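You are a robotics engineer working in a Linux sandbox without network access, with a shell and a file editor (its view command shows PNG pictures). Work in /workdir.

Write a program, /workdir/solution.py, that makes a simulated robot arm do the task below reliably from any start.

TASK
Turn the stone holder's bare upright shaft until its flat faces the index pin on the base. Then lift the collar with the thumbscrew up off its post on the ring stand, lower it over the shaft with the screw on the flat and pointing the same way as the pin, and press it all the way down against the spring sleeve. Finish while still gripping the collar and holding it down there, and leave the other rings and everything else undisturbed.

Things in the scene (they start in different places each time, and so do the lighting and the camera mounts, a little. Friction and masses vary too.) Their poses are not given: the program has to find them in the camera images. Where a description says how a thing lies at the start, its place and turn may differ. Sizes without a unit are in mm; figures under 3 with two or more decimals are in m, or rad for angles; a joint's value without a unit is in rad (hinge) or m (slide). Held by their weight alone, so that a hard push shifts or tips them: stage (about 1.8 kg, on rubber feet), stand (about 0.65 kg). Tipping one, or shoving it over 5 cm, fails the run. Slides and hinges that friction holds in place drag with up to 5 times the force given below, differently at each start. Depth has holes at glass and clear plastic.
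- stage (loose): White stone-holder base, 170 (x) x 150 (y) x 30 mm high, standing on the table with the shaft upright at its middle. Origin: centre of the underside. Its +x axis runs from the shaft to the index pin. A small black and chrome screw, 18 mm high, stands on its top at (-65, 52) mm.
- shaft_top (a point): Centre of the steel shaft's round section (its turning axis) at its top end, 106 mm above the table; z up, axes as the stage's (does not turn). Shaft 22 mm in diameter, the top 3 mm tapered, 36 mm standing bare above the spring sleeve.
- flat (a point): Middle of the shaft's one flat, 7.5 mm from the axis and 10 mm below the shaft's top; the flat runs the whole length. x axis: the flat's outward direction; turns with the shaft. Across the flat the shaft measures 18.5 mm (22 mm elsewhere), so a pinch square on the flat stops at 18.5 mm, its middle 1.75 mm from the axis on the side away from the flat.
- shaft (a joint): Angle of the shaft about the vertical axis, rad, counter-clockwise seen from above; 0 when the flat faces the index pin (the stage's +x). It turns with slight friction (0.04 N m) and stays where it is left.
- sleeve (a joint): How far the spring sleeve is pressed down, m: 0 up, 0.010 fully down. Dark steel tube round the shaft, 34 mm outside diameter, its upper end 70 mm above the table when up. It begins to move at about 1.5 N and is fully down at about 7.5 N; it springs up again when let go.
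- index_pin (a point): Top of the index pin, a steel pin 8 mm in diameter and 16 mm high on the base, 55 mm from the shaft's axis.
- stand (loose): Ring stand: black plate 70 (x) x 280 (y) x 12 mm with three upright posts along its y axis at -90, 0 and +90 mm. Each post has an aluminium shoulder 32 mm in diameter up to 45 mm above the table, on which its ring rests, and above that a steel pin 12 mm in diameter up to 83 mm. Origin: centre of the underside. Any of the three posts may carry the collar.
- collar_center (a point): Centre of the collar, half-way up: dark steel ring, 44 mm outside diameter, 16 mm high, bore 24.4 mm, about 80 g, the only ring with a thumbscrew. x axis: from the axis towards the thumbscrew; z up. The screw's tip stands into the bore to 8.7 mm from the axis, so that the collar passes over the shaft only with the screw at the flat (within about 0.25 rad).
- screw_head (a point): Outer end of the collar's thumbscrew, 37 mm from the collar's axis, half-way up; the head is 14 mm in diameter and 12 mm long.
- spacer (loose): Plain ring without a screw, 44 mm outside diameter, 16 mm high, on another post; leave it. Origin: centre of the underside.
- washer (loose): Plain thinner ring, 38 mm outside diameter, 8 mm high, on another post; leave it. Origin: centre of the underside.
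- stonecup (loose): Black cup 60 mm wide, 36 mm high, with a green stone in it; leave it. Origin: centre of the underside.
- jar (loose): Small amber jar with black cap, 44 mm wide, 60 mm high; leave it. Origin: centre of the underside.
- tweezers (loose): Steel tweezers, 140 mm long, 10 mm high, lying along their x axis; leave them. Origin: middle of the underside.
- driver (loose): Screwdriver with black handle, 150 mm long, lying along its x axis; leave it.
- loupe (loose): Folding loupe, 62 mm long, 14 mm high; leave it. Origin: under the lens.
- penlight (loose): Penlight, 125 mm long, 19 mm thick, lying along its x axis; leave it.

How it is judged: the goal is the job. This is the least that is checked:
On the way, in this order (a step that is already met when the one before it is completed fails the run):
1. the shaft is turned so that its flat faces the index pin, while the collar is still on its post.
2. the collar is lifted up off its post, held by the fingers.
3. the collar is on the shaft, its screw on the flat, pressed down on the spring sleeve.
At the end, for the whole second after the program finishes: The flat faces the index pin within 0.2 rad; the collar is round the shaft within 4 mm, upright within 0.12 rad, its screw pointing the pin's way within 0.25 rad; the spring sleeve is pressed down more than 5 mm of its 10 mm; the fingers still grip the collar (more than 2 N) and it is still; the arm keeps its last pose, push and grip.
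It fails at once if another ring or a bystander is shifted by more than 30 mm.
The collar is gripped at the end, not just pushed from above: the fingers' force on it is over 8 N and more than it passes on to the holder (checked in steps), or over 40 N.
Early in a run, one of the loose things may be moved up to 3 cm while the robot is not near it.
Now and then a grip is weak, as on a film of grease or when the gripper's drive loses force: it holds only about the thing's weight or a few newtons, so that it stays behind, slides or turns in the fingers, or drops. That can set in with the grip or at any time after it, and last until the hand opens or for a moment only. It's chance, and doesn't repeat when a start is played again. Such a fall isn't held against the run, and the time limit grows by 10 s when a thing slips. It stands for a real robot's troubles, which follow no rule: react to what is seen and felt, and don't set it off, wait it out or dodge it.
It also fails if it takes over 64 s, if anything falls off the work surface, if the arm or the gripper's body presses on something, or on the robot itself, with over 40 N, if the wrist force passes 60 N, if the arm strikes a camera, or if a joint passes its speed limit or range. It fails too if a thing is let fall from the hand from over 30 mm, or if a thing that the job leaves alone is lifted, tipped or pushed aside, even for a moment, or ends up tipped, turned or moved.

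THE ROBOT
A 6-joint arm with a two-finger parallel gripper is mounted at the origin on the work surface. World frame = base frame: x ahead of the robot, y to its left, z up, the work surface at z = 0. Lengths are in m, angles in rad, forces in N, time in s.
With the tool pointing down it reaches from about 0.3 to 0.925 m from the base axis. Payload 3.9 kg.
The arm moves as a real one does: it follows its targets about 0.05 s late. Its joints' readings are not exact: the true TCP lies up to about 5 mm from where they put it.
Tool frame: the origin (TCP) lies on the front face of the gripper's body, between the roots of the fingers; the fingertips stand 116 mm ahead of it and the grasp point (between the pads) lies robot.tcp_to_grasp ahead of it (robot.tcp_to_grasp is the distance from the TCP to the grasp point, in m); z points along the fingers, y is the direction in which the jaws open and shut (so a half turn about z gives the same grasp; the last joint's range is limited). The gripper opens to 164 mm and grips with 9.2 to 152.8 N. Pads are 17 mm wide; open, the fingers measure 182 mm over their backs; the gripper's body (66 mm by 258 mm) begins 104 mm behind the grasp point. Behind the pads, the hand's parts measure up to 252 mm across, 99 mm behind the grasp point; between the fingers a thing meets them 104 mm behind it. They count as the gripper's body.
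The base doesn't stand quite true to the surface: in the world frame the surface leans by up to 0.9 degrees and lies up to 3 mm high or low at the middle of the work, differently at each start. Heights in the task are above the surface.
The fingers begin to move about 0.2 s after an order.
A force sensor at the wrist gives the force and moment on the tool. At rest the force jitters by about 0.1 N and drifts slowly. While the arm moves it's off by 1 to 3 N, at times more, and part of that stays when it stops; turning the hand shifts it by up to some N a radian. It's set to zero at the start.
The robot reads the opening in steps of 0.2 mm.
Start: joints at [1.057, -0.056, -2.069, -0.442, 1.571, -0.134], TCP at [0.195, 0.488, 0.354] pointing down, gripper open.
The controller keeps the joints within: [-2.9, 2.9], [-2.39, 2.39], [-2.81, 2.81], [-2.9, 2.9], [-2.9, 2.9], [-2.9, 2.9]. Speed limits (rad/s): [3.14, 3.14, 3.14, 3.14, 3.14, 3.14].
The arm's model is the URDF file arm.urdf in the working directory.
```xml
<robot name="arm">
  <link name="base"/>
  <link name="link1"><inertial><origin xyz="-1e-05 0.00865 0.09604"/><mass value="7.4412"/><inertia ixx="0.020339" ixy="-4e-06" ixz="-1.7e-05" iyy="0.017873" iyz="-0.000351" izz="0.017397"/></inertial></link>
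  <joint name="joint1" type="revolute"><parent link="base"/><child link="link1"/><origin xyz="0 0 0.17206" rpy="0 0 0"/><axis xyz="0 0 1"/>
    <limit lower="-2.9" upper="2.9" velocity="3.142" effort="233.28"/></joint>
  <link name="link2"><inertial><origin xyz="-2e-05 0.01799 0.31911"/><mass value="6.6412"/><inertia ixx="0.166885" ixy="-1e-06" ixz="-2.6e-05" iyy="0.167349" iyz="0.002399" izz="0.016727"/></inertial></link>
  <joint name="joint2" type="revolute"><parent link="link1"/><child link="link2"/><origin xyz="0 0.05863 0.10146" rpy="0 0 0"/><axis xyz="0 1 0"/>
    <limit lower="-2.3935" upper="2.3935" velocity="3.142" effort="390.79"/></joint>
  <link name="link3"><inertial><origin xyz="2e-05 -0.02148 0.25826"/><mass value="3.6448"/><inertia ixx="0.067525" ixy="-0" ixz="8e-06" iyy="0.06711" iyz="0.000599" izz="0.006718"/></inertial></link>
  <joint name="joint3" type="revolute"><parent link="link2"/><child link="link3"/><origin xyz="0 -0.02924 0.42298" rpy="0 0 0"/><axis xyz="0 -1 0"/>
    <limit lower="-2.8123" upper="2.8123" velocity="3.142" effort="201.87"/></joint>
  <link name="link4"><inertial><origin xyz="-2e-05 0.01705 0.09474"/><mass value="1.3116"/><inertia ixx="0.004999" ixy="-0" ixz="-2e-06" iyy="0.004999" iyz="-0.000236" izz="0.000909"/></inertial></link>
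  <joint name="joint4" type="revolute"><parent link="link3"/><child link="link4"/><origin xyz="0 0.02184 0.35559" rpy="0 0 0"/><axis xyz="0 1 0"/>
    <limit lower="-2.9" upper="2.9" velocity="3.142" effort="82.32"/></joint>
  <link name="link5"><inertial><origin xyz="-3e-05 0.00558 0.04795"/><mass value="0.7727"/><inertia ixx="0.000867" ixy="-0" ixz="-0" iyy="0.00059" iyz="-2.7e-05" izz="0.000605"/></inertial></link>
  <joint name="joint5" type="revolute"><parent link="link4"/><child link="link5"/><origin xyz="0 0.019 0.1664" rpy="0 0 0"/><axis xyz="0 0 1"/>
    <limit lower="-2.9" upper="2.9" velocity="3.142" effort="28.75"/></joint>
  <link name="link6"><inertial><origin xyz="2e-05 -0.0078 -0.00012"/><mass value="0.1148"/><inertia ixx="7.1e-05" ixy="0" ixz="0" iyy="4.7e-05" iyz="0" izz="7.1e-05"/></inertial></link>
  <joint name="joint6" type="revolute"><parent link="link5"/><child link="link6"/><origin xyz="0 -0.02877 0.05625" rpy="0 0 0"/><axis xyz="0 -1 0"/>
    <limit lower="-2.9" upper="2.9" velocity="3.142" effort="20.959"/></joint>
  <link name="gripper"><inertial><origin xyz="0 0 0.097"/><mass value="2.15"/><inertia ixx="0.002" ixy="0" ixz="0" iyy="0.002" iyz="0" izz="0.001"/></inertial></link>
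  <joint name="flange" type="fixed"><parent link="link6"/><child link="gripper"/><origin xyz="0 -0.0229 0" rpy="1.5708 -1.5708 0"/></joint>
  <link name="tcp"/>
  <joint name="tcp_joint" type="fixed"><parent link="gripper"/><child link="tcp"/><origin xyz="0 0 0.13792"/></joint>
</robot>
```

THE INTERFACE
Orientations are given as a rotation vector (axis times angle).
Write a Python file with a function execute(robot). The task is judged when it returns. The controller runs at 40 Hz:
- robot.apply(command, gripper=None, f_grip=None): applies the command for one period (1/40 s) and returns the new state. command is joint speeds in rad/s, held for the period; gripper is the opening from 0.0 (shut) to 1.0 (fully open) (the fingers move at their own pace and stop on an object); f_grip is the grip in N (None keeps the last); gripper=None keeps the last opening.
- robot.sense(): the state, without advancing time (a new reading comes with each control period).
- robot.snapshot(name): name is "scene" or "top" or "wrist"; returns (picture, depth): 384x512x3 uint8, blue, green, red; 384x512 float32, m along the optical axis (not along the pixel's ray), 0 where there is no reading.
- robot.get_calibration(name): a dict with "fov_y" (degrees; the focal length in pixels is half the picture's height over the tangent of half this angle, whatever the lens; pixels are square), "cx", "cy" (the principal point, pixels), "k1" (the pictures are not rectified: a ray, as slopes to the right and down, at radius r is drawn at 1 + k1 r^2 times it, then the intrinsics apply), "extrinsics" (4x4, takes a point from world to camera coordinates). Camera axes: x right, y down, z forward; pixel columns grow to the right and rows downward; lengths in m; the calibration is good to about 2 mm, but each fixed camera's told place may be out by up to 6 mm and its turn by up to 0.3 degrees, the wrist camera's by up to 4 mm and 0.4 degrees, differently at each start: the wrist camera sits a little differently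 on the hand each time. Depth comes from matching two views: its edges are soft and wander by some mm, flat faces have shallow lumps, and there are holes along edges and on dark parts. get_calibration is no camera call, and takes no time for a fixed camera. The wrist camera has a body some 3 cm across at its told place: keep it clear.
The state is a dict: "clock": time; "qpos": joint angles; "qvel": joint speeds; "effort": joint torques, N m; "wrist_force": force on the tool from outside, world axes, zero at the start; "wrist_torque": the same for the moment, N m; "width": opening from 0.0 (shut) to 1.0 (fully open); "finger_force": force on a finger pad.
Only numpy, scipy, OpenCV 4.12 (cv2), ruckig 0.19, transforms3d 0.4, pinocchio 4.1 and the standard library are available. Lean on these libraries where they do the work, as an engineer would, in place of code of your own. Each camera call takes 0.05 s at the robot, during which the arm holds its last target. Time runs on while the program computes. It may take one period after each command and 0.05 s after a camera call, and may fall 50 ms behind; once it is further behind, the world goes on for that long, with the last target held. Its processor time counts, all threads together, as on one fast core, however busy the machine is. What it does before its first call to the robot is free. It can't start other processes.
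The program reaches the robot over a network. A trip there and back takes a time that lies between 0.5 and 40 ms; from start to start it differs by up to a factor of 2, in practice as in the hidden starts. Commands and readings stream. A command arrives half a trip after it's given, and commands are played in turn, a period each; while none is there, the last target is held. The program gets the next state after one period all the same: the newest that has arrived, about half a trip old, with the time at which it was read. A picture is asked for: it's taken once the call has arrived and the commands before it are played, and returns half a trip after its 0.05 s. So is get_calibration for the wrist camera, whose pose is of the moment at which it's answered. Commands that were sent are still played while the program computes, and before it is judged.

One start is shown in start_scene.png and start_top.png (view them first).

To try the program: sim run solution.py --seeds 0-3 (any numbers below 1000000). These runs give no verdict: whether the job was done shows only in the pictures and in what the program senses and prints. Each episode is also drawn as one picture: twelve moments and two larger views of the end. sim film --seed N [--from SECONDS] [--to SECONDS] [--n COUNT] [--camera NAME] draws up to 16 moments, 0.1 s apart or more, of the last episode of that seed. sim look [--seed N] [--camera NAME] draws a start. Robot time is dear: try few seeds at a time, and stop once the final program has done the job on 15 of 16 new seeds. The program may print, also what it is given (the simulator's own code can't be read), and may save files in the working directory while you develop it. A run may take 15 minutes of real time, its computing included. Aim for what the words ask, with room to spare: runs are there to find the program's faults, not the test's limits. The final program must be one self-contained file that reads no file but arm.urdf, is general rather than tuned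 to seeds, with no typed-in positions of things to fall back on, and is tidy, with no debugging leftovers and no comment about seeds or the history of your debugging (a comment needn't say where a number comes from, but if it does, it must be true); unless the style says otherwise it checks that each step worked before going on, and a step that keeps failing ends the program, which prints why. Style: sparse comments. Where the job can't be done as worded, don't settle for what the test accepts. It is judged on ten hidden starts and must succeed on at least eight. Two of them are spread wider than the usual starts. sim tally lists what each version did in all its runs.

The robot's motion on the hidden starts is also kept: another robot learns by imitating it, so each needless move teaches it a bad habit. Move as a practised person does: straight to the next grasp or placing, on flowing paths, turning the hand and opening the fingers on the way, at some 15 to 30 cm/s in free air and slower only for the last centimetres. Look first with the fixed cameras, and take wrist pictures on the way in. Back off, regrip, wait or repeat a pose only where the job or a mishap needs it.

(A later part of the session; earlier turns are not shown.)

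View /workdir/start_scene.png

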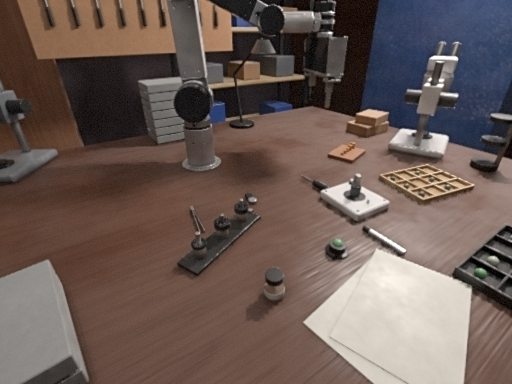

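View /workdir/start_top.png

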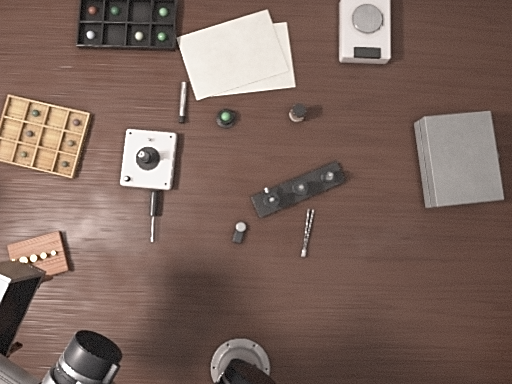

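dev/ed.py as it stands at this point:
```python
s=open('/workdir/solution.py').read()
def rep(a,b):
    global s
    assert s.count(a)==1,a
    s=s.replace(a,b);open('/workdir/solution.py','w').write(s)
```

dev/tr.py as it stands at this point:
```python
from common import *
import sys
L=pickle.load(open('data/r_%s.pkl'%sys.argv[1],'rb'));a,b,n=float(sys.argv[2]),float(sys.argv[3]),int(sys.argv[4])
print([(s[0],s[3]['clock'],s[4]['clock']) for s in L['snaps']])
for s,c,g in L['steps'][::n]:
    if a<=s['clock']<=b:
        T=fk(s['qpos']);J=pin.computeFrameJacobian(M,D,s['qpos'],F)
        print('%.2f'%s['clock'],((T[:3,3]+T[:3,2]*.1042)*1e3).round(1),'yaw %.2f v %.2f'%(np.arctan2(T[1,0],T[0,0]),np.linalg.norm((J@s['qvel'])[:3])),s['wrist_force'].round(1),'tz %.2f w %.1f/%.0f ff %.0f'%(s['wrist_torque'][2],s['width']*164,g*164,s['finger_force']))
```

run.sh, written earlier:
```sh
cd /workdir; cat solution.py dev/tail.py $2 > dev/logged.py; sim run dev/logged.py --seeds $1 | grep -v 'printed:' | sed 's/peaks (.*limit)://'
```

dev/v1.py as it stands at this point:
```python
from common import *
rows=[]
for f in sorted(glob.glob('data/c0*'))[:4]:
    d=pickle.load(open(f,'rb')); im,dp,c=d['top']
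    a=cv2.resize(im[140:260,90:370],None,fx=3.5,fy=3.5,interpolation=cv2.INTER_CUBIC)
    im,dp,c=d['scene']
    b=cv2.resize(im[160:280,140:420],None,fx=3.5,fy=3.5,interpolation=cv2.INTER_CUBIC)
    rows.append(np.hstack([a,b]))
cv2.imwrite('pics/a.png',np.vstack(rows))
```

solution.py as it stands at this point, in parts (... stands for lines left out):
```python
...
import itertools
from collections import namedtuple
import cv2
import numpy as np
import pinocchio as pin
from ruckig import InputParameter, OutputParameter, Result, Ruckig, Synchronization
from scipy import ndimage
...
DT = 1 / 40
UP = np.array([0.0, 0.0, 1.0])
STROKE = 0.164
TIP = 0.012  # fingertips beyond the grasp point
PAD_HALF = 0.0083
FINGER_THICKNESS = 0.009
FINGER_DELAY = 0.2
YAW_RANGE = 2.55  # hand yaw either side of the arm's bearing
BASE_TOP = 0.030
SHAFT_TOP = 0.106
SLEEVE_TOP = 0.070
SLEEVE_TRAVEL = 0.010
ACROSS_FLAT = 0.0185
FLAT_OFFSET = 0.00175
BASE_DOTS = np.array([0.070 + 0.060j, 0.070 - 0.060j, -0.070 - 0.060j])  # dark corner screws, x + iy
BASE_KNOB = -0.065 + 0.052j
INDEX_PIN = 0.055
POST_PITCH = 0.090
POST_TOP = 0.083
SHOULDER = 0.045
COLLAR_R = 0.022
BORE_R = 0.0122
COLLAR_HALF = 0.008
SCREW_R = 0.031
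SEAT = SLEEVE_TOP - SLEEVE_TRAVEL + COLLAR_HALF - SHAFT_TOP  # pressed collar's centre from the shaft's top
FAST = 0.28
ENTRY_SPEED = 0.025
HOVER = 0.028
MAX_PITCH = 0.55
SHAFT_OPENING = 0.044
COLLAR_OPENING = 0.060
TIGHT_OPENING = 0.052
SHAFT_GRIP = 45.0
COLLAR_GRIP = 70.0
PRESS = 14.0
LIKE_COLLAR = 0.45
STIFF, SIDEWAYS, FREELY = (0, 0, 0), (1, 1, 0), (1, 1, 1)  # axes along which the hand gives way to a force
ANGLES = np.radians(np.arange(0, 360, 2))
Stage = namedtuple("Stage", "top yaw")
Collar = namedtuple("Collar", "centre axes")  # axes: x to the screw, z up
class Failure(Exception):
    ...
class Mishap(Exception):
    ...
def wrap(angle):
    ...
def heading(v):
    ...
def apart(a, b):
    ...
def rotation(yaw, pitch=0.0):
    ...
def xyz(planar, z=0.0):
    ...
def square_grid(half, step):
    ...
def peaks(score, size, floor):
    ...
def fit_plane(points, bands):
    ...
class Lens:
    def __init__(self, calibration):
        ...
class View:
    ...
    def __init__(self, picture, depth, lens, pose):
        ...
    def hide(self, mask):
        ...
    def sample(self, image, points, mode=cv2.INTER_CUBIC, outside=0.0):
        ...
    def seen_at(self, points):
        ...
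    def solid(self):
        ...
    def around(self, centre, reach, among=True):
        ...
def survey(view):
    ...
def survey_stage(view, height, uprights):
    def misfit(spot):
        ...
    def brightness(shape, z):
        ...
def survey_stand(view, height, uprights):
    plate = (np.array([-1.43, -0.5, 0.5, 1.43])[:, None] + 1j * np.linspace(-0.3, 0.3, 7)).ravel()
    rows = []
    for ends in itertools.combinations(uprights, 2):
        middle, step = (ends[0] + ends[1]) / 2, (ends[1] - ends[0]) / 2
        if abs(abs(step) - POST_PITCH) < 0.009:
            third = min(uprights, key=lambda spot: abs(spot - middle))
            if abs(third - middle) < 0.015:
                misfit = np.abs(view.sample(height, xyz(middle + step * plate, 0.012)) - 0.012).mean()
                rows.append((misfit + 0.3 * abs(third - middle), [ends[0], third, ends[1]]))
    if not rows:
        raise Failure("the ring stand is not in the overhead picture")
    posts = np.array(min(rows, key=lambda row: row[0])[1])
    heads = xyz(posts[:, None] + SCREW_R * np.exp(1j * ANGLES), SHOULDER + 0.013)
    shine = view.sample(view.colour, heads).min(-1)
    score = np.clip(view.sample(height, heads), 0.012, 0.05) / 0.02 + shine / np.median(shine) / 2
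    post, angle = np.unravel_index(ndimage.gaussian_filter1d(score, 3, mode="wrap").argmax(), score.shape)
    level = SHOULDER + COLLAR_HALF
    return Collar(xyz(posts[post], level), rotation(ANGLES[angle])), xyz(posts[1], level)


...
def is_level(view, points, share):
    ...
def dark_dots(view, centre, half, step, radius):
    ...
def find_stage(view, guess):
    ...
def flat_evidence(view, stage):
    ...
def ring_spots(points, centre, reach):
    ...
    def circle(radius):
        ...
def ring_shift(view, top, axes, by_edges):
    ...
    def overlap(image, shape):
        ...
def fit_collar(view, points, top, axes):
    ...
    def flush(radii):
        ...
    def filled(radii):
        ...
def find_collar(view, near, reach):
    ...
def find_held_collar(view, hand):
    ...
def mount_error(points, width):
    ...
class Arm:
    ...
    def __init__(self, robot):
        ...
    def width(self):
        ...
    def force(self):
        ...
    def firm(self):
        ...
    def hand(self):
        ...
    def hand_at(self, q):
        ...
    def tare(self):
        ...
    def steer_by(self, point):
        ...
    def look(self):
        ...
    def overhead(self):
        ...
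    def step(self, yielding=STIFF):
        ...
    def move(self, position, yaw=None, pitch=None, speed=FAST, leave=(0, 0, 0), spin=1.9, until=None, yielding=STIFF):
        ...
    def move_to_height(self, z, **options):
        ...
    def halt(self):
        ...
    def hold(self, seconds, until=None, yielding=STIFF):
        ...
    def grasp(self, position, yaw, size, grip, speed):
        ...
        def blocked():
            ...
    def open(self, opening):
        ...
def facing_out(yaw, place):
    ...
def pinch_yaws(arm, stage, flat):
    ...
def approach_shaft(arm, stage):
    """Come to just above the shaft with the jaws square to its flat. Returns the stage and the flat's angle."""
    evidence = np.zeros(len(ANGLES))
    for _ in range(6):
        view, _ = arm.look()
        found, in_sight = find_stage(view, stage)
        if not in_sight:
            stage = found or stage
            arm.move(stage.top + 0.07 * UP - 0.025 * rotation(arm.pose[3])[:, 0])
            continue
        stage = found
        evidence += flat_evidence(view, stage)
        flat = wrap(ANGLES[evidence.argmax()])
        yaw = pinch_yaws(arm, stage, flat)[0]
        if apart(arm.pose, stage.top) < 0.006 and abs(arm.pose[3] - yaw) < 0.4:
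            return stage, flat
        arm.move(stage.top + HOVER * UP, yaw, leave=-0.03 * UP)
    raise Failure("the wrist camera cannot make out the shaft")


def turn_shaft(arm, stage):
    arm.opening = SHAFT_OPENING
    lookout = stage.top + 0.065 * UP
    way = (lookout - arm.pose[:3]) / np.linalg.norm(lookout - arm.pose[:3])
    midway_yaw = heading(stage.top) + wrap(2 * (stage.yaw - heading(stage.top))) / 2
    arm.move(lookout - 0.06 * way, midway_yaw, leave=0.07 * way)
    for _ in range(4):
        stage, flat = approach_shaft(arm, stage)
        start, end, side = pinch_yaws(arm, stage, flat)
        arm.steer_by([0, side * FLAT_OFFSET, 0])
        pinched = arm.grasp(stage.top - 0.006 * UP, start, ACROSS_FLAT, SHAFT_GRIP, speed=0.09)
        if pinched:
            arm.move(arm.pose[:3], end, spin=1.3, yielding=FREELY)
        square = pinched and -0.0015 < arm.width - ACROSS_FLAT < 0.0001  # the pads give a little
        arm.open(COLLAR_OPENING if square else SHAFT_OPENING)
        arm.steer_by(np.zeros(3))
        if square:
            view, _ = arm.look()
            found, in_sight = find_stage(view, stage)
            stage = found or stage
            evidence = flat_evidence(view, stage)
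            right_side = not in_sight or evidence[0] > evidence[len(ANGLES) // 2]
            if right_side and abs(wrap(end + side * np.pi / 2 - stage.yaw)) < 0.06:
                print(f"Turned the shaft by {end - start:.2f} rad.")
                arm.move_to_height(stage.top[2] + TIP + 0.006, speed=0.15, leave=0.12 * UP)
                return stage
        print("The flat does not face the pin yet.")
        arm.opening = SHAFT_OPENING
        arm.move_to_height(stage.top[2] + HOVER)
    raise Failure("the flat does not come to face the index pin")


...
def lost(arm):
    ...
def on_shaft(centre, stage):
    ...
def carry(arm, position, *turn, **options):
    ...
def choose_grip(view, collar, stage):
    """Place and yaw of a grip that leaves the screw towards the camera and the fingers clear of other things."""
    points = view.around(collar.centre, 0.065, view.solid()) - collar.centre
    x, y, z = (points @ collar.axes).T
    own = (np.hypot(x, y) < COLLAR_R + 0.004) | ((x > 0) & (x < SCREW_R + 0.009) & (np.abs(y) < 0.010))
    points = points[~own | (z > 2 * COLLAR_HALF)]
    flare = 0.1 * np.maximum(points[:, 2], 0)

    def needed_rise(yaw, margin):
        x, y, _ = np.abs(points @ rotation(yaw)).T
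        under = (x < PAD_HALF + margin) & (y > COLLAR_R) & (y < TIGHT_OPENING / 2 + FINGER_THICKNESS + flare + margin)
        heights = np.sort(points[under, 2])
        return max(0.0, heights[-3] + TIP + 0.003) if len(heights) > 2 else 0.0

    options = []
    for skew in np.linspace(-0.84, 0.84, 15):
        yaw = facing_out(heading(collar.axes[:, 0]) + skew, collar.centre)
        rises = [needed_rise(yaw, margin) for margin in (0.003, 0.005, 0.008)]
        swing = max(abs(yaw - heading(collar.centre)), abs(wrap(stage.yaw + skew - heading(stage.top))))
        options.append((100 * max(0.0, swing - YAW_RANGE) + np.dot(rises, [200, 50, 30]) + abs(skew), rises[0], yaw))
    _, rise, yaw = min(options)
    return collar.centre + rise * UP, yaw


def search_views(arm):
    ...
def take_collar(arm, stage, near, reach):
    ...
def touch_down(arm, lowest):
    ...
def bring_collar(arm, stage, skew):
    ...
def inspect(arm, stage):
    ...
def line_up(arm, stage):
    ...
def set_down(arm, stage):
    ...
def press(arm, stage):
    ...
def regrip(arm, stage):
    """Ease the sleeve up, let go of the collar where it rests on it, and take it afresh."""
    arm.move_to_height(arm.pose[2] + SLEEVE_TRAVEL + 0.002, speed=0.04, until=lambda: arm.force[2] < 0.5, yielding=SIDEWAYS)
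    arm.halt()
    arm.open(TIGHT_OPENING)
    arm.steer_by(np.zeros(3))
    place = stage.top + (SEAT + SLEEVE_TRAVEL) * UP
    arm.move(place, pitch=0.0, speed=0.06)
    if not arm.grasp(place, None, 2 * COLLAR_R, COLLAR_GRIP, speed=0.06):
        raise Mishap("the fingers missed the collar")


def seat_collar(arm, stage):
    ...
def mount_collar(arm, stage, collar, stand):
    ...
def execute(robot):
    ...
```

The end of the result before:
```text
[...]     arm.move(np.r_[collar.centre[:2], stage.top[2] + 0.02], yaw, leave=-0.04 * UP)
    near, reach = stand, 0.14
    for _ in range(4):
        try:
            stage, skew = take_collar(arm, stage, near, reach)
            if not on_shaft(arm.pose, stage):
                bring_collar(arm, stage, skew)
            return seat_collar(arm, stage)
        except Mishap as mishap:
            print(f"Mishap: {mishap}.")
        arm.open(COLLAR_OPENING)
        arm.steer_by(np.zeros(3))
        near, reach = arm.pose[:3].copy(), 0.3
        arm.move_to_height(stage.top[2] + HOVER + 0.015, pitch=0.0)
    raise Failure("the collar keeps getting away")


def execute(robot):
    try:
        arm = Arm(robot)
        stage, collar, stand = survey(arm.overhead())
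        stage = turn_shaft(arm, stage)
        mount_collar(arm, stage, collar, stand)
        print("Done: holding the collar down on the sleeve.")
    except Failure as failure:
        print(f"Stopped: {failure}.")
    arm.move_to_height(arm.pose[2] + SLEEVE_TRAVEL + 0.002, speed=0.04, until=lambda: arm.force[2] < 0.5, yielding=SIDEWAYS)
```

```bash
cd /workdir; cat > dev/ed6.py <<'E'
from ed import rep
rep('''    arm.move_to_height(arm.pose[2] + SLEEVE_TRAVEL + 0.002, speed=0.04, until=lambda: arm.force[2] < 0.5, yielding=SIDEWAYS)
    arm.halt()
    arm.open(TIGHT_OPENING)
''','''    relaxed = arm.pose[2] + SLEEVE_TRAVEL + 0.002
    arm.move_to_height(relaxed, speed=0.04, until=lambda: arm.force[2] < 0.5, yielding=SIDEWAYS)
    arm.halt()
    arm.open(COLLAR_OPENING)
''')
rep('''        if not in_sight:
            stage = found or stage
            arm.move(stage.top + 0.07 * UP - 0.025 * rotation(arm.pose[3])[:, 0])
            continue
        stage = found
''','''        stage = found or stage
        if not in_sight:
            if found and apart(arm.pose, stage.top) > 0.006:
                arm.move(stage.top + HOVER * UP)
            else:
                arm.move(stage.top + 0.07 * UP, arm.pose[3] + np.copysign(0.5, heading(stage.top) - arm.pose[3]))
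            continue
''')
rep("view.around(collar.centre, 0.065, view.solid())","view.around(collar.centre, 0.054, view.solid())")
E
python dev/ed6.py; cat solution.py > dev/sv.py; cat >> dev/sv.py <<'E'
def execute(robot):
    arm=Arm(robot);v=arm.overhead();st,co,mid=survey(v);im=np.uint8(v.colour)
    def px(P):
        l=(P-v.pose[:3,3])@v.pose[:3,:3];s=l[:2]/l[2];return tuple(int(round(x)) for x in s*(1+v.lens.k1*s@s)*v.lens.focal+v.lens.centre)
    b=st.top-.076*UP;cv2.line(im,px(b+.07*rotation(st.yaw)[:,0]),px(b+.13*rotation(st.yaw)[:,0]),(0,255,0));cv2.line(im,px(co.centre+.045*co.axes[:,0]),px(co.centre+.1*co.axes[:,0]),(0,255,255))
    cv2.imwrite('/workdir/data/sv_%d.png'%(abs(v.pose[1,3])*1e7),im[90:280,70:410])
E
sim run dev/sv.py --seeds 100-123 | grep -v -e peaks -e ': ran'; python -c "
import cv2,glob,numpy as np
T=[cv2.resize(cv2.imread(f),None,fx=1.45,fy=1.45) for f in glob.glob('data/sv_*')];print(len(T))
while len(T)%4:T.append(T[0]*0)
cv2.imwrite('pics/a.png',np.vstack([np.hstack(T[i:i+4]) for i in range(0,len(T),4)]))"
```

View /workdir/pics/a.png

```text
24 run
24
```

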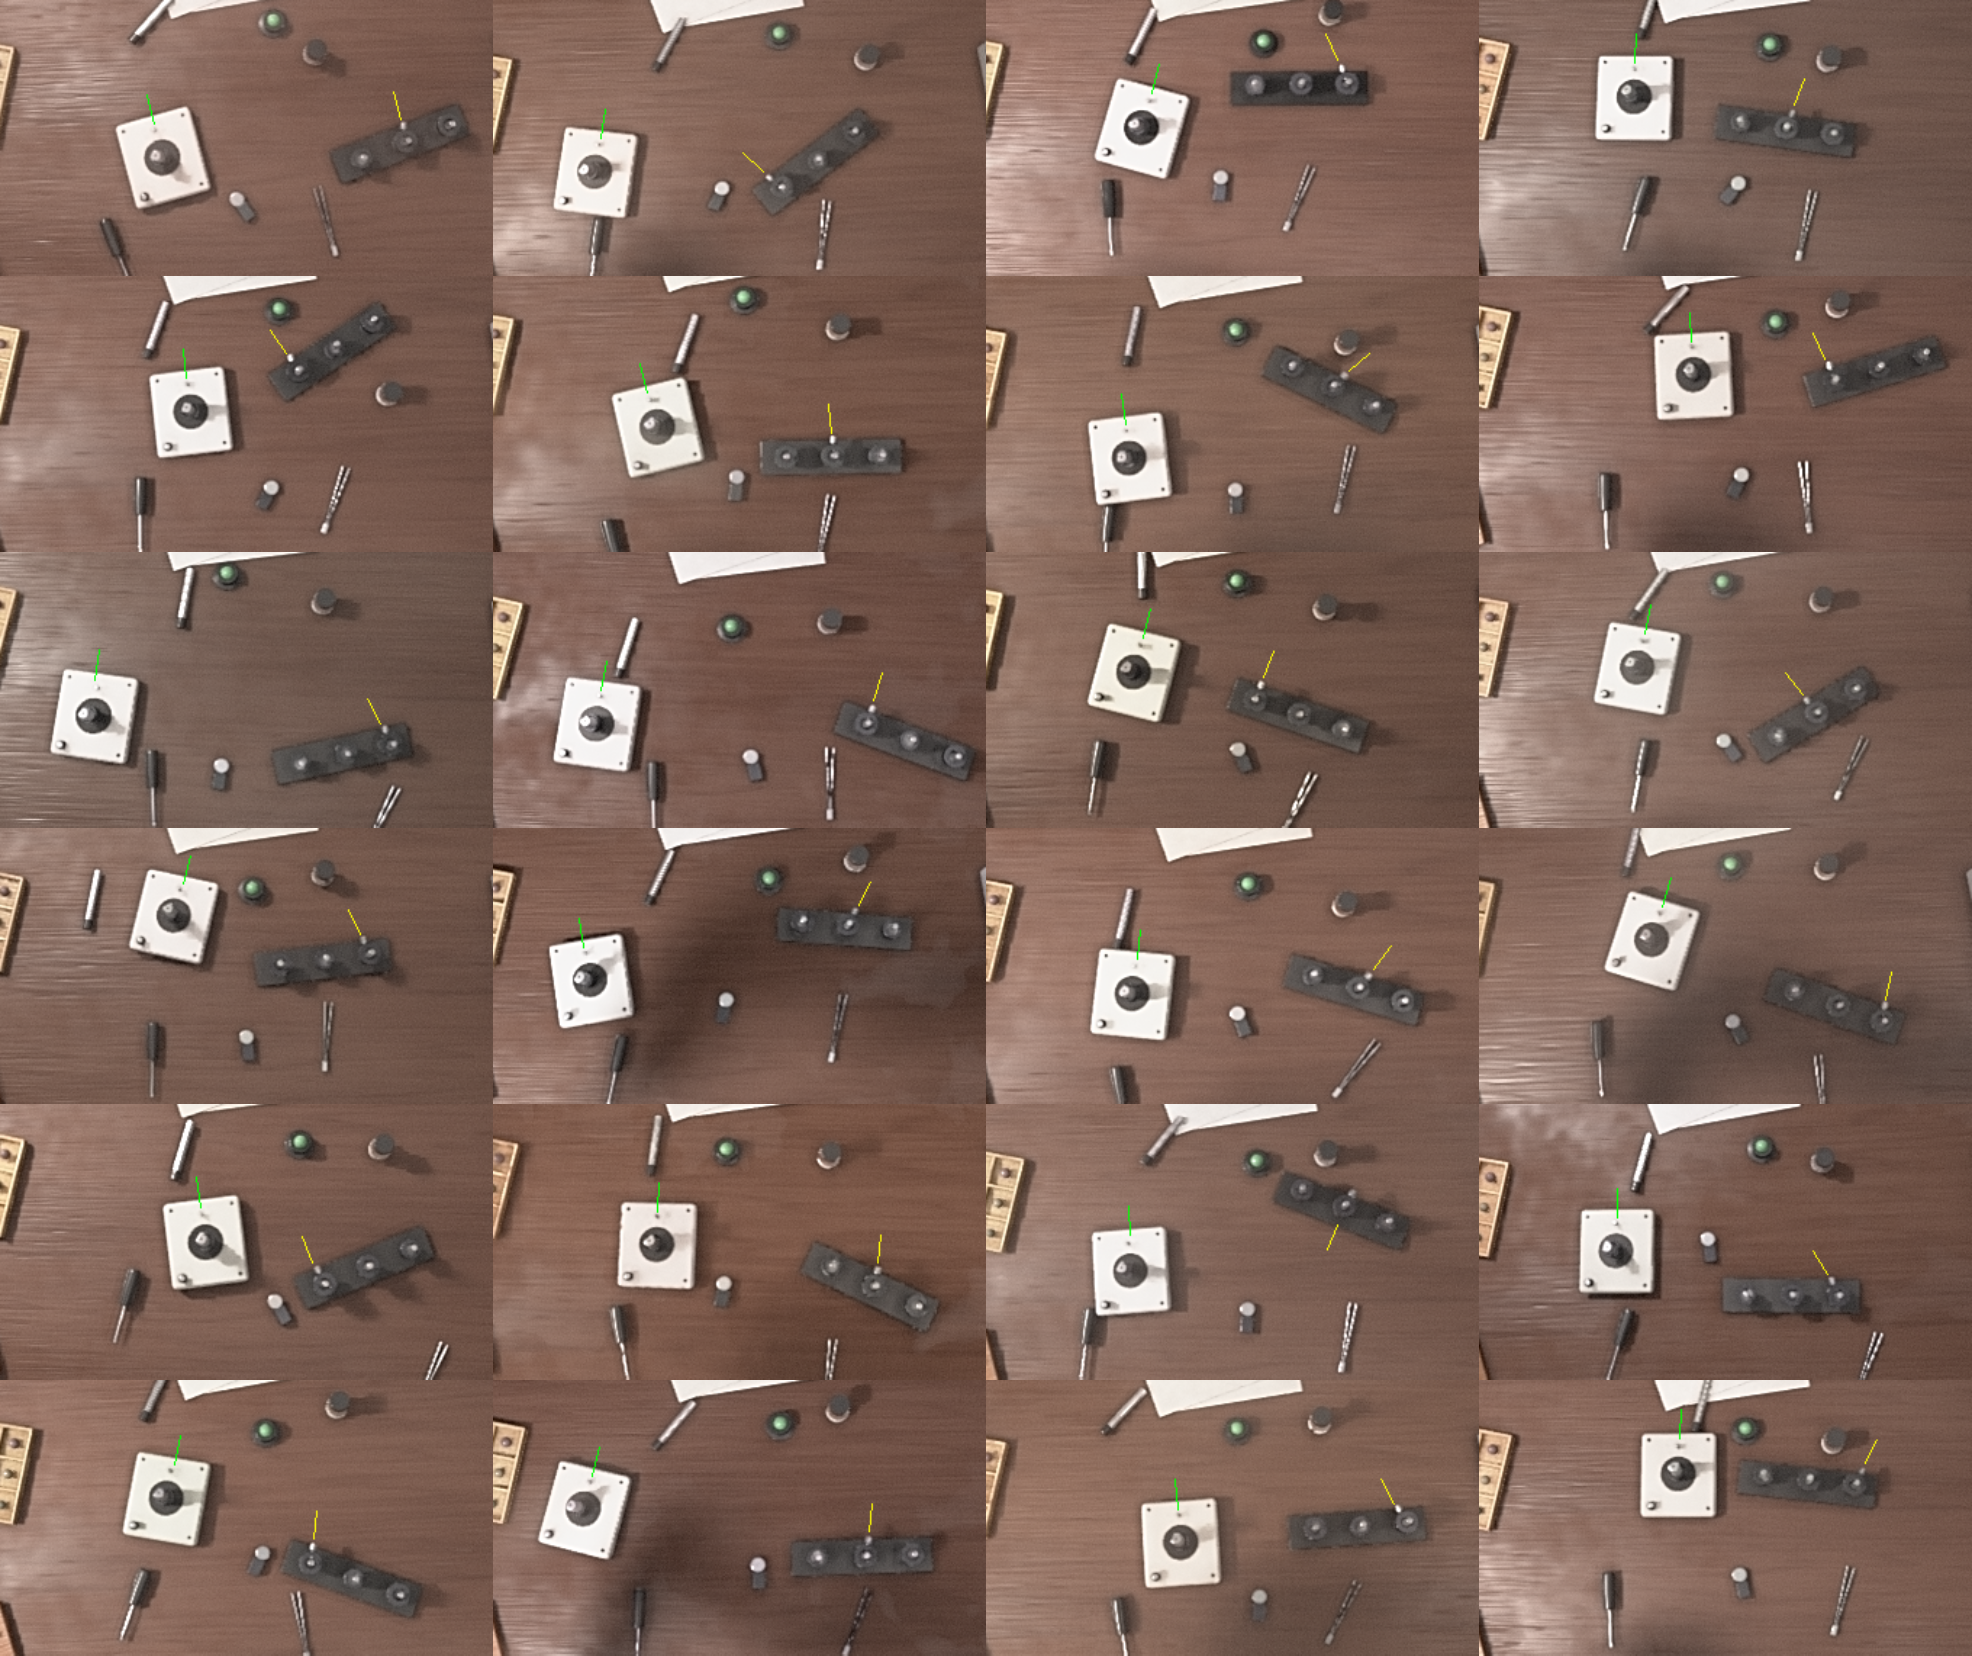

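```bash
cd /workdir; cat > dev/ed7.py <<'E'
from ed import rep
rep('''                rows.append((misfit + 0.3 * abs(third - middle), [ends[0], third, ends[1]]))
''','''                posts = (2 * middle + third) / 3 + POST_PITCH * step / abs(step) * np.arange(-1, 2)
                rows.append((misfit + 0.3 * abs(third - middle), posts))
''')
rep("posts = np.array(min(rows, key=lambda row: row[0])[1])","posts = min(rows, key=lambda row: row[0])[1]")
rep('''shine / np.median(shine) / 2
''','''shine / np.median(shine) / 2
    score += 0.15 * np.cos(ANGLES - np.angle(posts[1]))  # when in doubt, the direction that turns the wrist least
''')
E
python dev/ed7.py; sim run solution.py --seeds 200-207 | grep -v 'printed:' | sed 's/peaks (.*limit)://'
```

```text
seed 200: ran (18.53 s)
   {'wrist_N': 10.32, 'joint_speed': 0.42}
    Turned the shaft by -1.15 rad.
    Collar 0.1 mm above its seat, screw -0.01 rad off the pin, push 13 N, grip 70 N.
    Done: holding the collar down on the sleeve.
seed 201: ran (16.01 s, 0.06 s of it while the program computed)
   {'wrist_N': 12.97, 'joint_speed': 0.52}
    Turned the shaft by -1.12 rad.
    Collar -0.3 mm above its seat, screw -0.00 rad off the pin, push 14 N, grip 70 N.
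    Done: holding the collar down on the sleeve.
seed 202: ran (16.93 s)
   {'wrist_N': 11.2, 'joint_speed': 0.5}
    Turned the shaft by -0.84 rad.
    Collar -0.2 mm above its seat, screw -0.03 rad off the pin, push 13 N, grip 70 N.
    Done: holding the collar down on the sleeve.
seed 203: ran (15.27 s)
   {'wrist_N': 12.14, 'joint_speed': 0.77}
    Turned the shaft by -0.80 rad.
    Collar 0.0 mm above its seat, screw -0.01 rad off the pin, push 13 N, grip 70 N.
    Done: holding the collar down on the sleeve.
seed 204: ran (15.65 s)
   {'wrist_N': 12.09, 'joint_speed': 0.58}
    Turned the shaft by -0.42 rad.
    Collar -0.1 mm above its seat, screw -0.01 rad off the pin, push 13 N, grip 70 N.
    Done: holding the collar down on the sleeve.
seed 205: ran (16.49 s)
   {'wrist_N': 12.02, 'joint_speed': 0.56}
    Turned the shaft by -0.70 rad.
    Collar -0.3 mm above its seat, screw -0.01 rad off the pin, push 13 N, grip 70 N.
    Done: holding the collar down on the sleeve.
seed 206: ran (15.52 s, 0.05 s of it while the program computed)
   {'wrist_N': 12.96, 'joint_speed': 0.71}
    Turned the shaft by -1.33 rad.
    Collar -0.0 mm above its seat, screw 0.01 rad off the pin, push 13 N, grip 70 N.
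    Done: holding the collar down on the sleeve.
seed 207: ran (16.25 s)
   {'wrist_N': 12.82, 'joint_speed': 0.42}
    Turned the shaft by -1.19 rad.
    Collar -0.1 mm above its seat, screw 0.05 rad off the pin, push 13 N, grip 70 N.
    Done: holding the collar down on the sleeve.
seed 200 drawn, picture: /workdir/pics/film_69_200.png
seed 201 drawn, picture: /workdir/pics/film_69_201.png
seed 202 drawn, picture: /workdir/pics/film_69_202.png
seed 203 drawn, picture: /workdir/pics/film_69_203.png
seed 204 drawn, picture: /workdir/pics/film_69_204.png
seed 205 drawn, picture: /workdir/pics/film_69_205.png
seed 206 drawn, picture: /workdir/pics/film_69_206.png
seed 207 drawn, picture: /workdir/pics/film_69_207.png
8 run
```

View /workdir/pics/film_69_200.png

```bash
cd /workdir; bash dev/run.sh 200 | tee /tmp/o; k=$(grep -o 'log [0-9]*' /tmp/o | cut -c5-); python dev/tr.py $k 0 18 7
```

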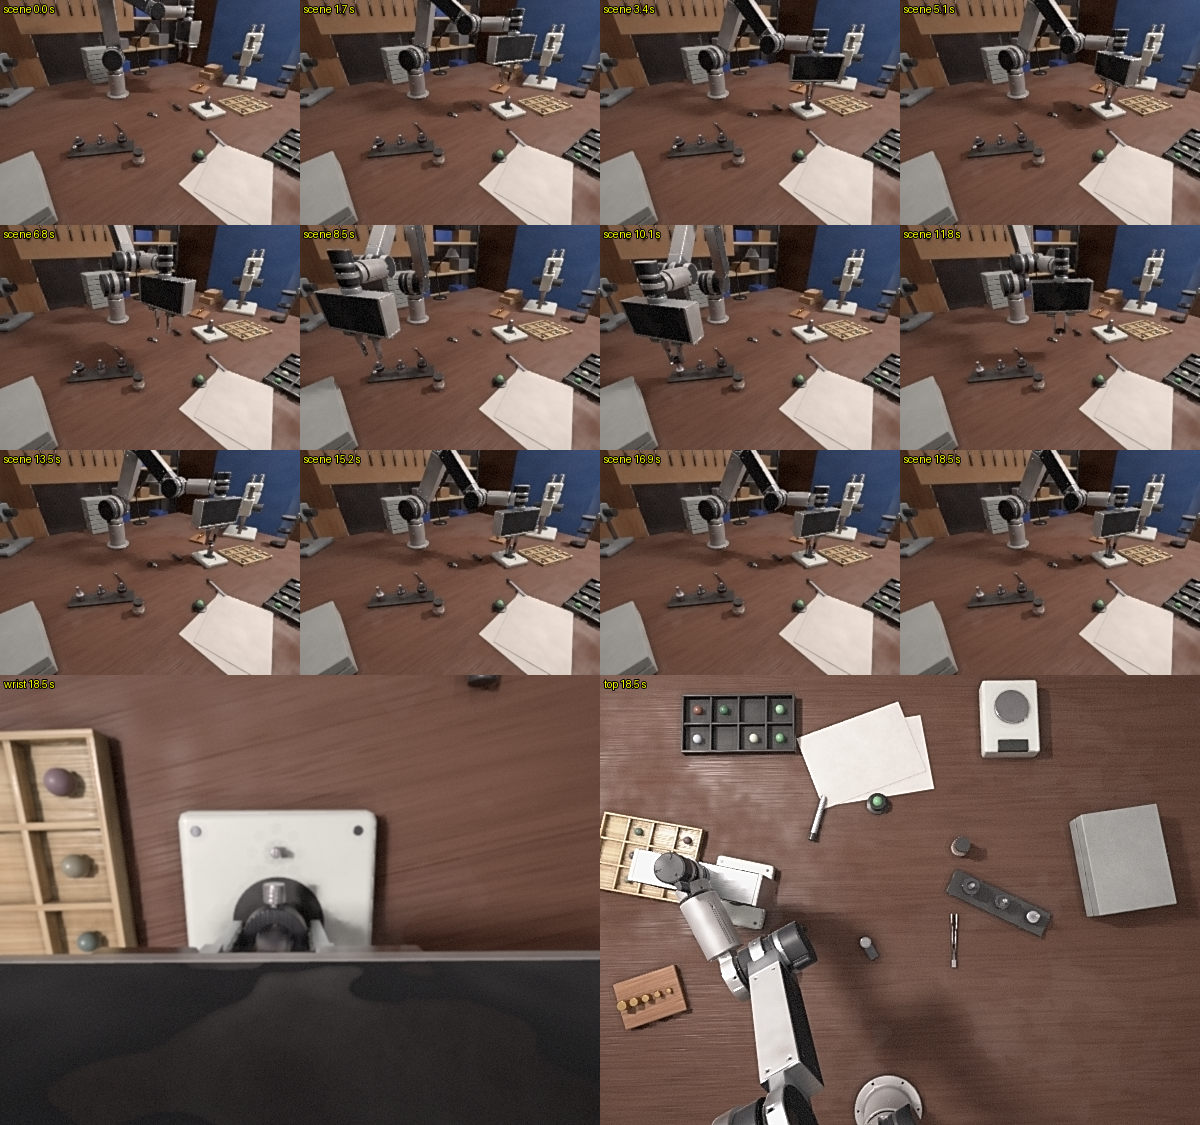

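```text
seed 200: ran (19.66 s)
   {'wrist_N': 10.32, 'joint_speed': 0.42}
    Turned the shaft by -1.15 rad.
    Collar 0.1 mm above its seat, screw -0.01 rad off the pin, push 13 N, grip 70 N.
    Done: holding the collar down on the sleeve.
    log 034770 end 17.2 after 1 s: F [-1.6 -1.2 10.3] grip 70
seed 200 drawn, picture: /workdir/pics/film_70_200.png
1 run
[('wrist', 0.0083, 0.0667), ('top', 0.0667, 0.1333), ('wrist', 1.6833, 1.75), ('wrist', 2.525, 2.5917), ('wrist', 4.9667, 5.025), ('wrist', 8.475, 8.5333), ('wrist', 13.2083, 13.2667), ('wrist', 17.1667, 17.2333), ('wrist', 18.2333, 18.3), ('scene', 18.3, 18.3583)]
0.16 [194.4 487.2 249.6] yaw 1.19 v 0.00 [-0.  -0.1 -0.1] tz -0.00 w 164.0/44 ff 0
0.33 [198.3 484.2 247.2] yaw 1.17 v 0.11 [-1.8  1.2  0.3] tz 0.02 w 164.0/44 ff 0
0.51 [224.9 468.9 239.1] yaw 1.03 v 0.25 [-1.6  0.  -0. ] tz 0.00 w 145.4/44 ff 0
0.68 [268.6 452.8 230.3] yaw 0.82 v 0.28 [-0.7 -1.1  1.7] tz -0.02 w 119.5/44 ff 0
0.86 [313.2 437.  221.7] yaw 0.61 v 0.27 [ 1.   1.  -0.2] tz -0.02 w 93.6/44 ff 0
1.03 [357.9 421.5 213.5] yaw 0.40 v 0.27 [-1.4  0.1  0.9] tz -0.00 w 67.5/44 ff 0
1.21 [402.6 406.  205.3] yaw 0.19 v 0.27 [ 0.2 -0.1  0.2] tz -0.01 w 45.8/44 ff 0
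1.38 [447.3 390.5 197. ] yaw -0.02 v 0.27 [-1.7 -0.3 -0.4] tz -0.01 w 44.1/44 ff 0
1.56 [486.9 374.9 188.8] yaw -0.18 v 0.19 [2.3 1.5 0.2] tz -0.03 w 44.1/44 ff 0
1.80 [505.5 365.4 182.8] yaw -0.21 v 0.03 [-3.5  0.9  0.8] tz -0.01 w 44.1/44 ff 0
1.98 [519.9 361.1 176.4] yaw -0.24 v 0.13 [-0.4 -0.6  0.5] tz 0.00 w 44.1/44 ff 0
2.15 [536.5 355.1 161.7] yaw -0.40 v 0.13 [-0.3  1.   0.5] tz -0.00 w 44.1/44 ff 0
2.33 [553.4 349.4 147.7] yaw -0.59 v 0.13 [-0.3  0.2 -0.5] tz -0.02 w 44.1/44 ff 0
2.50 [565.7 344.1 134.9] yaw -0.67 v 0.05 [ 0.9 -0.3 -1.9] tz -0.02 w 44.1/44 ff 0
2.74 [566.7 343.8 129.3] yaw -0.67 v 0.06 [ 0.2 -0.3  2.5] tz -0.01 w 44.1/44 ff 0
2.92 [565.1 343.1 113.3] yaw -0.66 v 0.10 [-0.  -1.4 -0.1] tz 0.01 w 44.1/44 ff 0
3.09 [564.1 342.4  99.3] yaw -0.64 v 0.04 [-0.3 -0.3 -2.1] tz -0.02 w 44.1/8 ff 0
3.27 [564.  342.1  98.1] yaw -0.64 v 0.00 [-0.3 -0.1  0.2] tz -0.01 w 32.6/8 ff 0
3.44 [564.1 342.2  98.2] yaw -0.64 v 0.00 [ 2.5  2.  -2.9] tz -0.10 w 18.2/8 ff 45
3.62 [564.  342.2  98.2] yaw -0.68 v 0.00 [-0.1  1.  -1.5] tz 0.14 w 18.2/8 ff 45
3.79 [563.9 342.3  98.1] yaw -0.86 v 0.00 [-4.   0.4 -1.8] tz 0.13 w 18.2/8 ff 45
3.97 [563.6 342.5  98.1] yaw -1.09 v 0.00 [-5.6  0.3 -1.3] tz 0.14 w 18.2/8 ff 45
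4.14 [563.3 342.8  98.1] yaw -1.32 v 0.00 [-4.8  0.4 -0.3] tz 0.12 w 18.2/8 ff 45
4.32 [563.1 343.   98.1] yaw -1.55 v 0.00 [-5.2 -0.6  0.1] tz 0.12 w 18.2/8 ff 45
4.49 [563.  343.3  98.1] yaw -1.73 v 0.00 [-4.   0.6 -0.9] tz 0.10 w 18.2/8 ff 45
4.67 [563.  343.4  98.2] yaw -1.79 v 0.00 [-2.1  0.1 -1.5] tz 0.10 w 18.2/8 ff 45
4.84 [563.  343.4  98.2] yaw -1.79 v 0.00 [-0.6  0.1 -2. ] tz 0.09 w 18.2/60 ff 45
5.08 [563.1 343.7  98.6] yaw -1.79 v 0.00 [-0.3 -0.  -0.3] tz 0.00 w 41.6/60 ff 0
5.25 [562.7 343.6 104. ] yaw -1.79 v 0.09 [-0.4  0.4 -2.5] tz -0.01 w 59.0/60 ff 0
5.42 [563.4 344.  125.8] yaw -1.79 v 0.13 [-0.5 -0.9  0.7] tz 0.02 w 60.0/60 ff 0
5.60 [561.  339.4 142.4] yaw -1.77 v 0.10 [-0.6  2.5  2.8] tz 0.01 w 60.0/60 ff 0
5.78 [555.3 308.6 141.8] yaw -1.71 v 0.25 [-0.6  0.2 -1.5] tz 0.01 w 60.0/60 ff 0
5.95 [550.6 260.4 140.9] yaw -1.66 v 0.28 [0.4 0.4 1.2] tz 0.01 w 60.0/60 ff 0
6.12 [545.8 211.5 140.1] yaw -1.61 v 0.28 [-0.2  0.1 -0.4] tz -0.00 w 60.0/60 ff 0
6.30 [541.  162.7 139.2] yaw -1.55 v 0.28 [ 0.2  0.5 -2. ] tz 0.01 w 60.0/60 ff 0
6.47 [536.1 113.9 138.4] yaw -1.50 v 0.28 [-0.3 -0.7 -1.6] tz 0.02 w 60.0/60 ff 0
6.65 [531.3  65.1 137.5] yaw -1.45 v 0.28 [ 0.7 -0.7 -0.3] tz -0.00 w 60.0/60 ff 0
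6.83 [526.4  16.3 136.7] yaw -1.39 v 0.28 [-1.9 -0.4 -0.5] tz 0.01 w 60.0/60 ff 0
7.00 [521.5 -32.5 135.8] yaw -1.34 v 0.28 [-0.4 -1.3  0.2] tz -0.00 w 60.0/60 ff 0
7.17 [516.1 -81.2 135.1] yaw -1.29 v 0.28 [-0.6  0.   0.5] tz -0.02 w 60.0/60 ff 0
7.35 [ 510.8 -129.8  134. ] yaw -1.23 v 0.28 [-1.2 -1.  -1.1] tz -0.00 w 60.0/60 ff 0
7.53 [ 506.3 -178.7  133.5] yaw -1.18 v 0.28 [-0.1  1.6 -1.6] tz -0.00 w 60.0/60 ff 0
7.70 [ 501.4 -227.5  132.7] yaw -1.13 v 0.28 [-0.4  0.1 -0.1] tz -0.01 w 60.0/60 ff 0
7.88 [ 496.5 -276.2  131.9] yaw -1.07 v 0.28 [-0.   1.5  1.9] tz -0.00 w 60.0/60 ff 0
8.05 [ 491.6 -324.9  131. ] yaw -1.02 v 0.28 [0.8 0.1 1.4] tz 0.00 w 60.0/60 ff 0
8.22 [ 486.6 -369.7  130.3] yaw -0.97 v 0.20 [-0.8 -2.2 -0. ] tz -0.02 w 60.0/60 ff 0
8.40 [ 481.6 -391.2  129.3] yaw -0.92 v 0.05 [ 0.  -0.9  1. ] tz 0.02 w 60.0/60 ff 0
8.63 [ 480.4 -393.   123.5] yaw -0.91 v 0.05 [ 0.5 -0.4  1.4] tz -0.00 w 60.0/60 ff 0
8.81 [ 478.5 -389.2  106. ] yaw -0.89 v 0.14 [ 0.4 -0.4 -0.1] tz 0.00 w 60.0/60 ff 0
8.98 [ 477.1 -385.8   85.2] yaw -0.88 v 0.09 [-0.8 -0.2 -0.9] tz 0.01 w 60.0/60 ff 0
9.16 [ 477.5 -386.    69.7] yaw -0.88 v 0.09 [ 0.4 -0.3  1. ] tz 0.01 w 60.0/60 ff 0
9.33 [ 477.3 -385.6   54.5] yaw -0.88 v 0.07 [ 0.5 -0.5 -1.6] tz 0.01 w 60.0/34 ff 0
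9.51 [ 477.4 -385.5   51.4] yaw -0.88 v 0.00 [ 0.1 -0.3  0.1] tz 0.01 w 55.0/34 ff 0
9.68 [ 477.4 -385.4   51.4] yaw -0.88 v 0.00 [ 0.1 -0.3 -0.6] tz 0.00 w 43.3/34 ff 70
9.86 [ 476.5 -384.5   59. ] yaw -0.88 v 0.12 [-0.5  0.4 -3.1] tz -0.02 w 43.3/34 ff 70
10.03 [ 477.2 -385.2   86.3] yaw -0.88 v 0.16 [ 0.4 -0.6 -0.5] tz 0.01 w 43.3/34 ff 70
10.21 [ 477.3 -385.3  106.5] yaw -0.88 v 0.09 [-0.9  0.6 -0.8] tz -0.00 w 43.3/34 ff 70
10.38 [ 482.  -377.6  117.3] yaw -0.85 v 0.12 [ 1.2 -2.   1.8] tz 0.00 w 43.3/34 ff 70
10.56 [ 486.8 -342.2  117.5] yaw -0.81 v 0.27 [-1.1 -0.8 -0.8] tz -0.02 w 43.3/34 ff 70
10.73 [ 492.1 -293.5  118.6] yaw -0.77 v 0.28 [ 0.8  0.6 -1.8] tz 0.00 w 43.3/34 ff 70
10.91 [ 497.3 -244.7  119.7] yaw -0.73 v 0.28 [-0.4 -1.3 -2.2] tz 0.02 w 43.3/34 ff 70
11.08 [ 502.5 -196.1  120.9] yaw -0.69 v 0.28 [-0.6  0.  -0.9] tz 0.02 w 43.3/34 ff 70
11.26 [ 507.6 -147.4  122. ] yaw -0.65 v 0.28 [-0.6 -0.1 -0.2] tz 0.00 w 43.3/34 ff 70
11.43 [512.9 -98.8 123.2] yaw -0.61 v 0.28 [-0.9  0.7 -0.2] tz 0.00 w 43.3/34 ff 70
11.61 [518.3 -50.2 124.5] yaw -0.57 v 0.28 [-0.3 -0.3 -0.2] tz 0.02 w 43.3/34 ff 70
11.78 [522.5  -1.4 125.3] yaw -0.53 v 0.28 [-0.2 -1.7 -0.7] tz 0.00 w 43.3/34 ff 70
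11.96 [527.7  47.2 126.6] yaw -0.49 v 0.28 [ 1.2 -1.2 -2.4] tz 0.01 w 43.3/34 ff 70
12.13 [532.8  95.8 127.7] yaw -0.45 v 0.28 [ 1.2 -0.1 -1.2] tz -0.00 w 43.3/34 ff 70
12.31 [537.9 144.4 128.8] yaw -0.41 v 0.28 [ 1.  -0.2 -1.5] tz 0.00 w 43.3/34 ff 70
12.48 [543.1 193.  129.9] yaw -0.37 v 0.28 [1.  1.4 0.1] tz -0.01 w 43.3/34 ff 70
12.66 [548.2 241.6 131.1] yaw -0.33 v 0.28 [-0.  -0.  -0.8] tz 0.00 w 43.3/34 ff 70
12.83 [553.4 290.1 132.2] yaw -0.29 v 0.28 [ 0.2 -0.6 -1.5] tz 0.01 w 43.3/34 ff 70
13.01 [558.3 330.4 133.3] yaw -0.25 v 0.16 [-0.1  1.1 -0.7] tz 0.01 w 43.3/34 ff 70
13.18 [563.6 344.4 134.1] yaw -0.22 v 0.02 [ 0.9  0.4 -0.5] tz 0.01 w 43.3/34 ff 70
13.42 [564.8 345.4 131.2] yaw -0.22 v 0.04 [ 0.5 -1.1 -0.3] tz -0.00 w 43.3/34 ff 70
13.59 [562.6 357.5 124.9] yaw -0.22 v 0.10 [ 0.1 -0.3 -1.1] tz 0.01 w 43.3/34 ff 70
13.77 [561.4 369.5 120.5] yaw -0.22 v 0.03 [-0.5  0.4 -0.7] tz 0.01 w 43.3/34 ff 70
13.94 [562.  370.4 117. ] yaw -0.22 v 0.03 [-0.2 -1.  -0.5] tz 0.01 w 43.3/34 ff 70
14.12 [561.6 370.2 112.2] yaw -0.22 v 0.03 [-0.3  0.2 -0.7] tz -0.01 w 43.3/34 ff 70
14.29 [561.4 370.1 107.7] yaw -0.22 v 0.03 [-0.5 -0.4 -0.8] tz 0.00 w 43.3/34 ff 70
14.47 [561.4 370.1 103.2] yaw -0.22 v 0.03 [-0.1  0.1 -1.1] tz -0.00 w 43.3/34 ff 70
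14.64 [561.5 370.   97.4] yaw -0.22 v 0.05 [ 0.3 -0.8  0.3] tz 0.01 w 43.3/34 ff 70
14.82 [561.4 369.8  87.5] yaw -0.22 v 0.06 [-0.6 -0.2 -0.4] tz -0.01 w 43.3/34 ff 70
14.99 [561.4 369.8  77.8] yaw -0.22 v 0.05 [-0.1  0.3 -0.4] tz -0.02 w 43.3/34 ff 70
15.17 [561.7 369.9  70.9] yaw -0.22 v 0.02 [-1.2 -0.6  3.3] tz -0.02 w 43.3/34 ff 70
15.34 [561.9 370.   69.5] yaw -0.22 v 0.00 [-0.9 -0.8  5. ] tz -0.01 w 43.3/34 ff 70
15.52 [561.9 370.   69. ] yaw -0.22 v 0.00 [-0.6 -0.8  5.1] tz -0.01 w 43.3/34 ff 70
15.69 [561.9 370.   68.5] yaw -0.22 v 0.00 [-0.8 -1.   5.9] tz -0.01 w 43.3/34 ff 70
15.87 [561.9 370.   68. ] yaw -0.22 v 0.00 [-0.7 -1.1  5.5] tz -0.01 w 43.3/34 ff 70
16.04 [561.9 370.   67.6] yaw -0.22 v 0.00 [-0.7 -0.8  6.3] tz -0.01 w 43.3/34 ff 70
16.22 [561.9 370.   67.2] yaw -0.22 v 0.00 [-0.8 -1.1  6.6] tz -0.01 w 43.3/34 ff 70
16.39 [561.9 370.   66.9] yaw -0.22 v 0.00 [-0.9 -1.3  6.7] tz -0.01 w 43.3/34 ff 70
16.57 [562.  370.   66.5] yaw -0.22 v 0.00 [-0.9 -1.2  6.8] tz -0.02 w 43.3/34 ff 70
16.74 [562.  370.1  66.2] yaw -0.22 v 0.00 [-1.  -0.9  8.1] tz -0.00 w 43.3/34 ff 70
16.92 [562.2 370.2  66.2] yaw -0.22 v 0.00 [-1.5 -1.1  9.3] tz -0.01 w 43.3/34 ff 70
17.09 [562.3 370.2  66.2] yaw -0.22 v 0.00 [-1.4 -0.9 10.1] tz -0.01 w 43.3/34 ff 70
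17.33 [562.4 370.2  66.1] yaw -0.22 v 0.00 [-1.6 -1.1 10.3] tz -0.01 w 43.3/0 ff 70
17.51 [562.4 370.2  66.2] yaw -0.22 v 0.00 [-1.7 -1.1 10.3] tz -0.01 w 43.3/0 ff 70
17.68 [562.4 370.2  66.2] yaw -0.22 v 0.00 [-1.6 -1.1 10.2] tz -0.01 w 43.3/0 ff 70
17.86 [562.4 370.2  66.2] yaw -0.22 v 0.00 [-1.6 -1.  10.2] tz -0.01 w 43.3/0 ff 70
```

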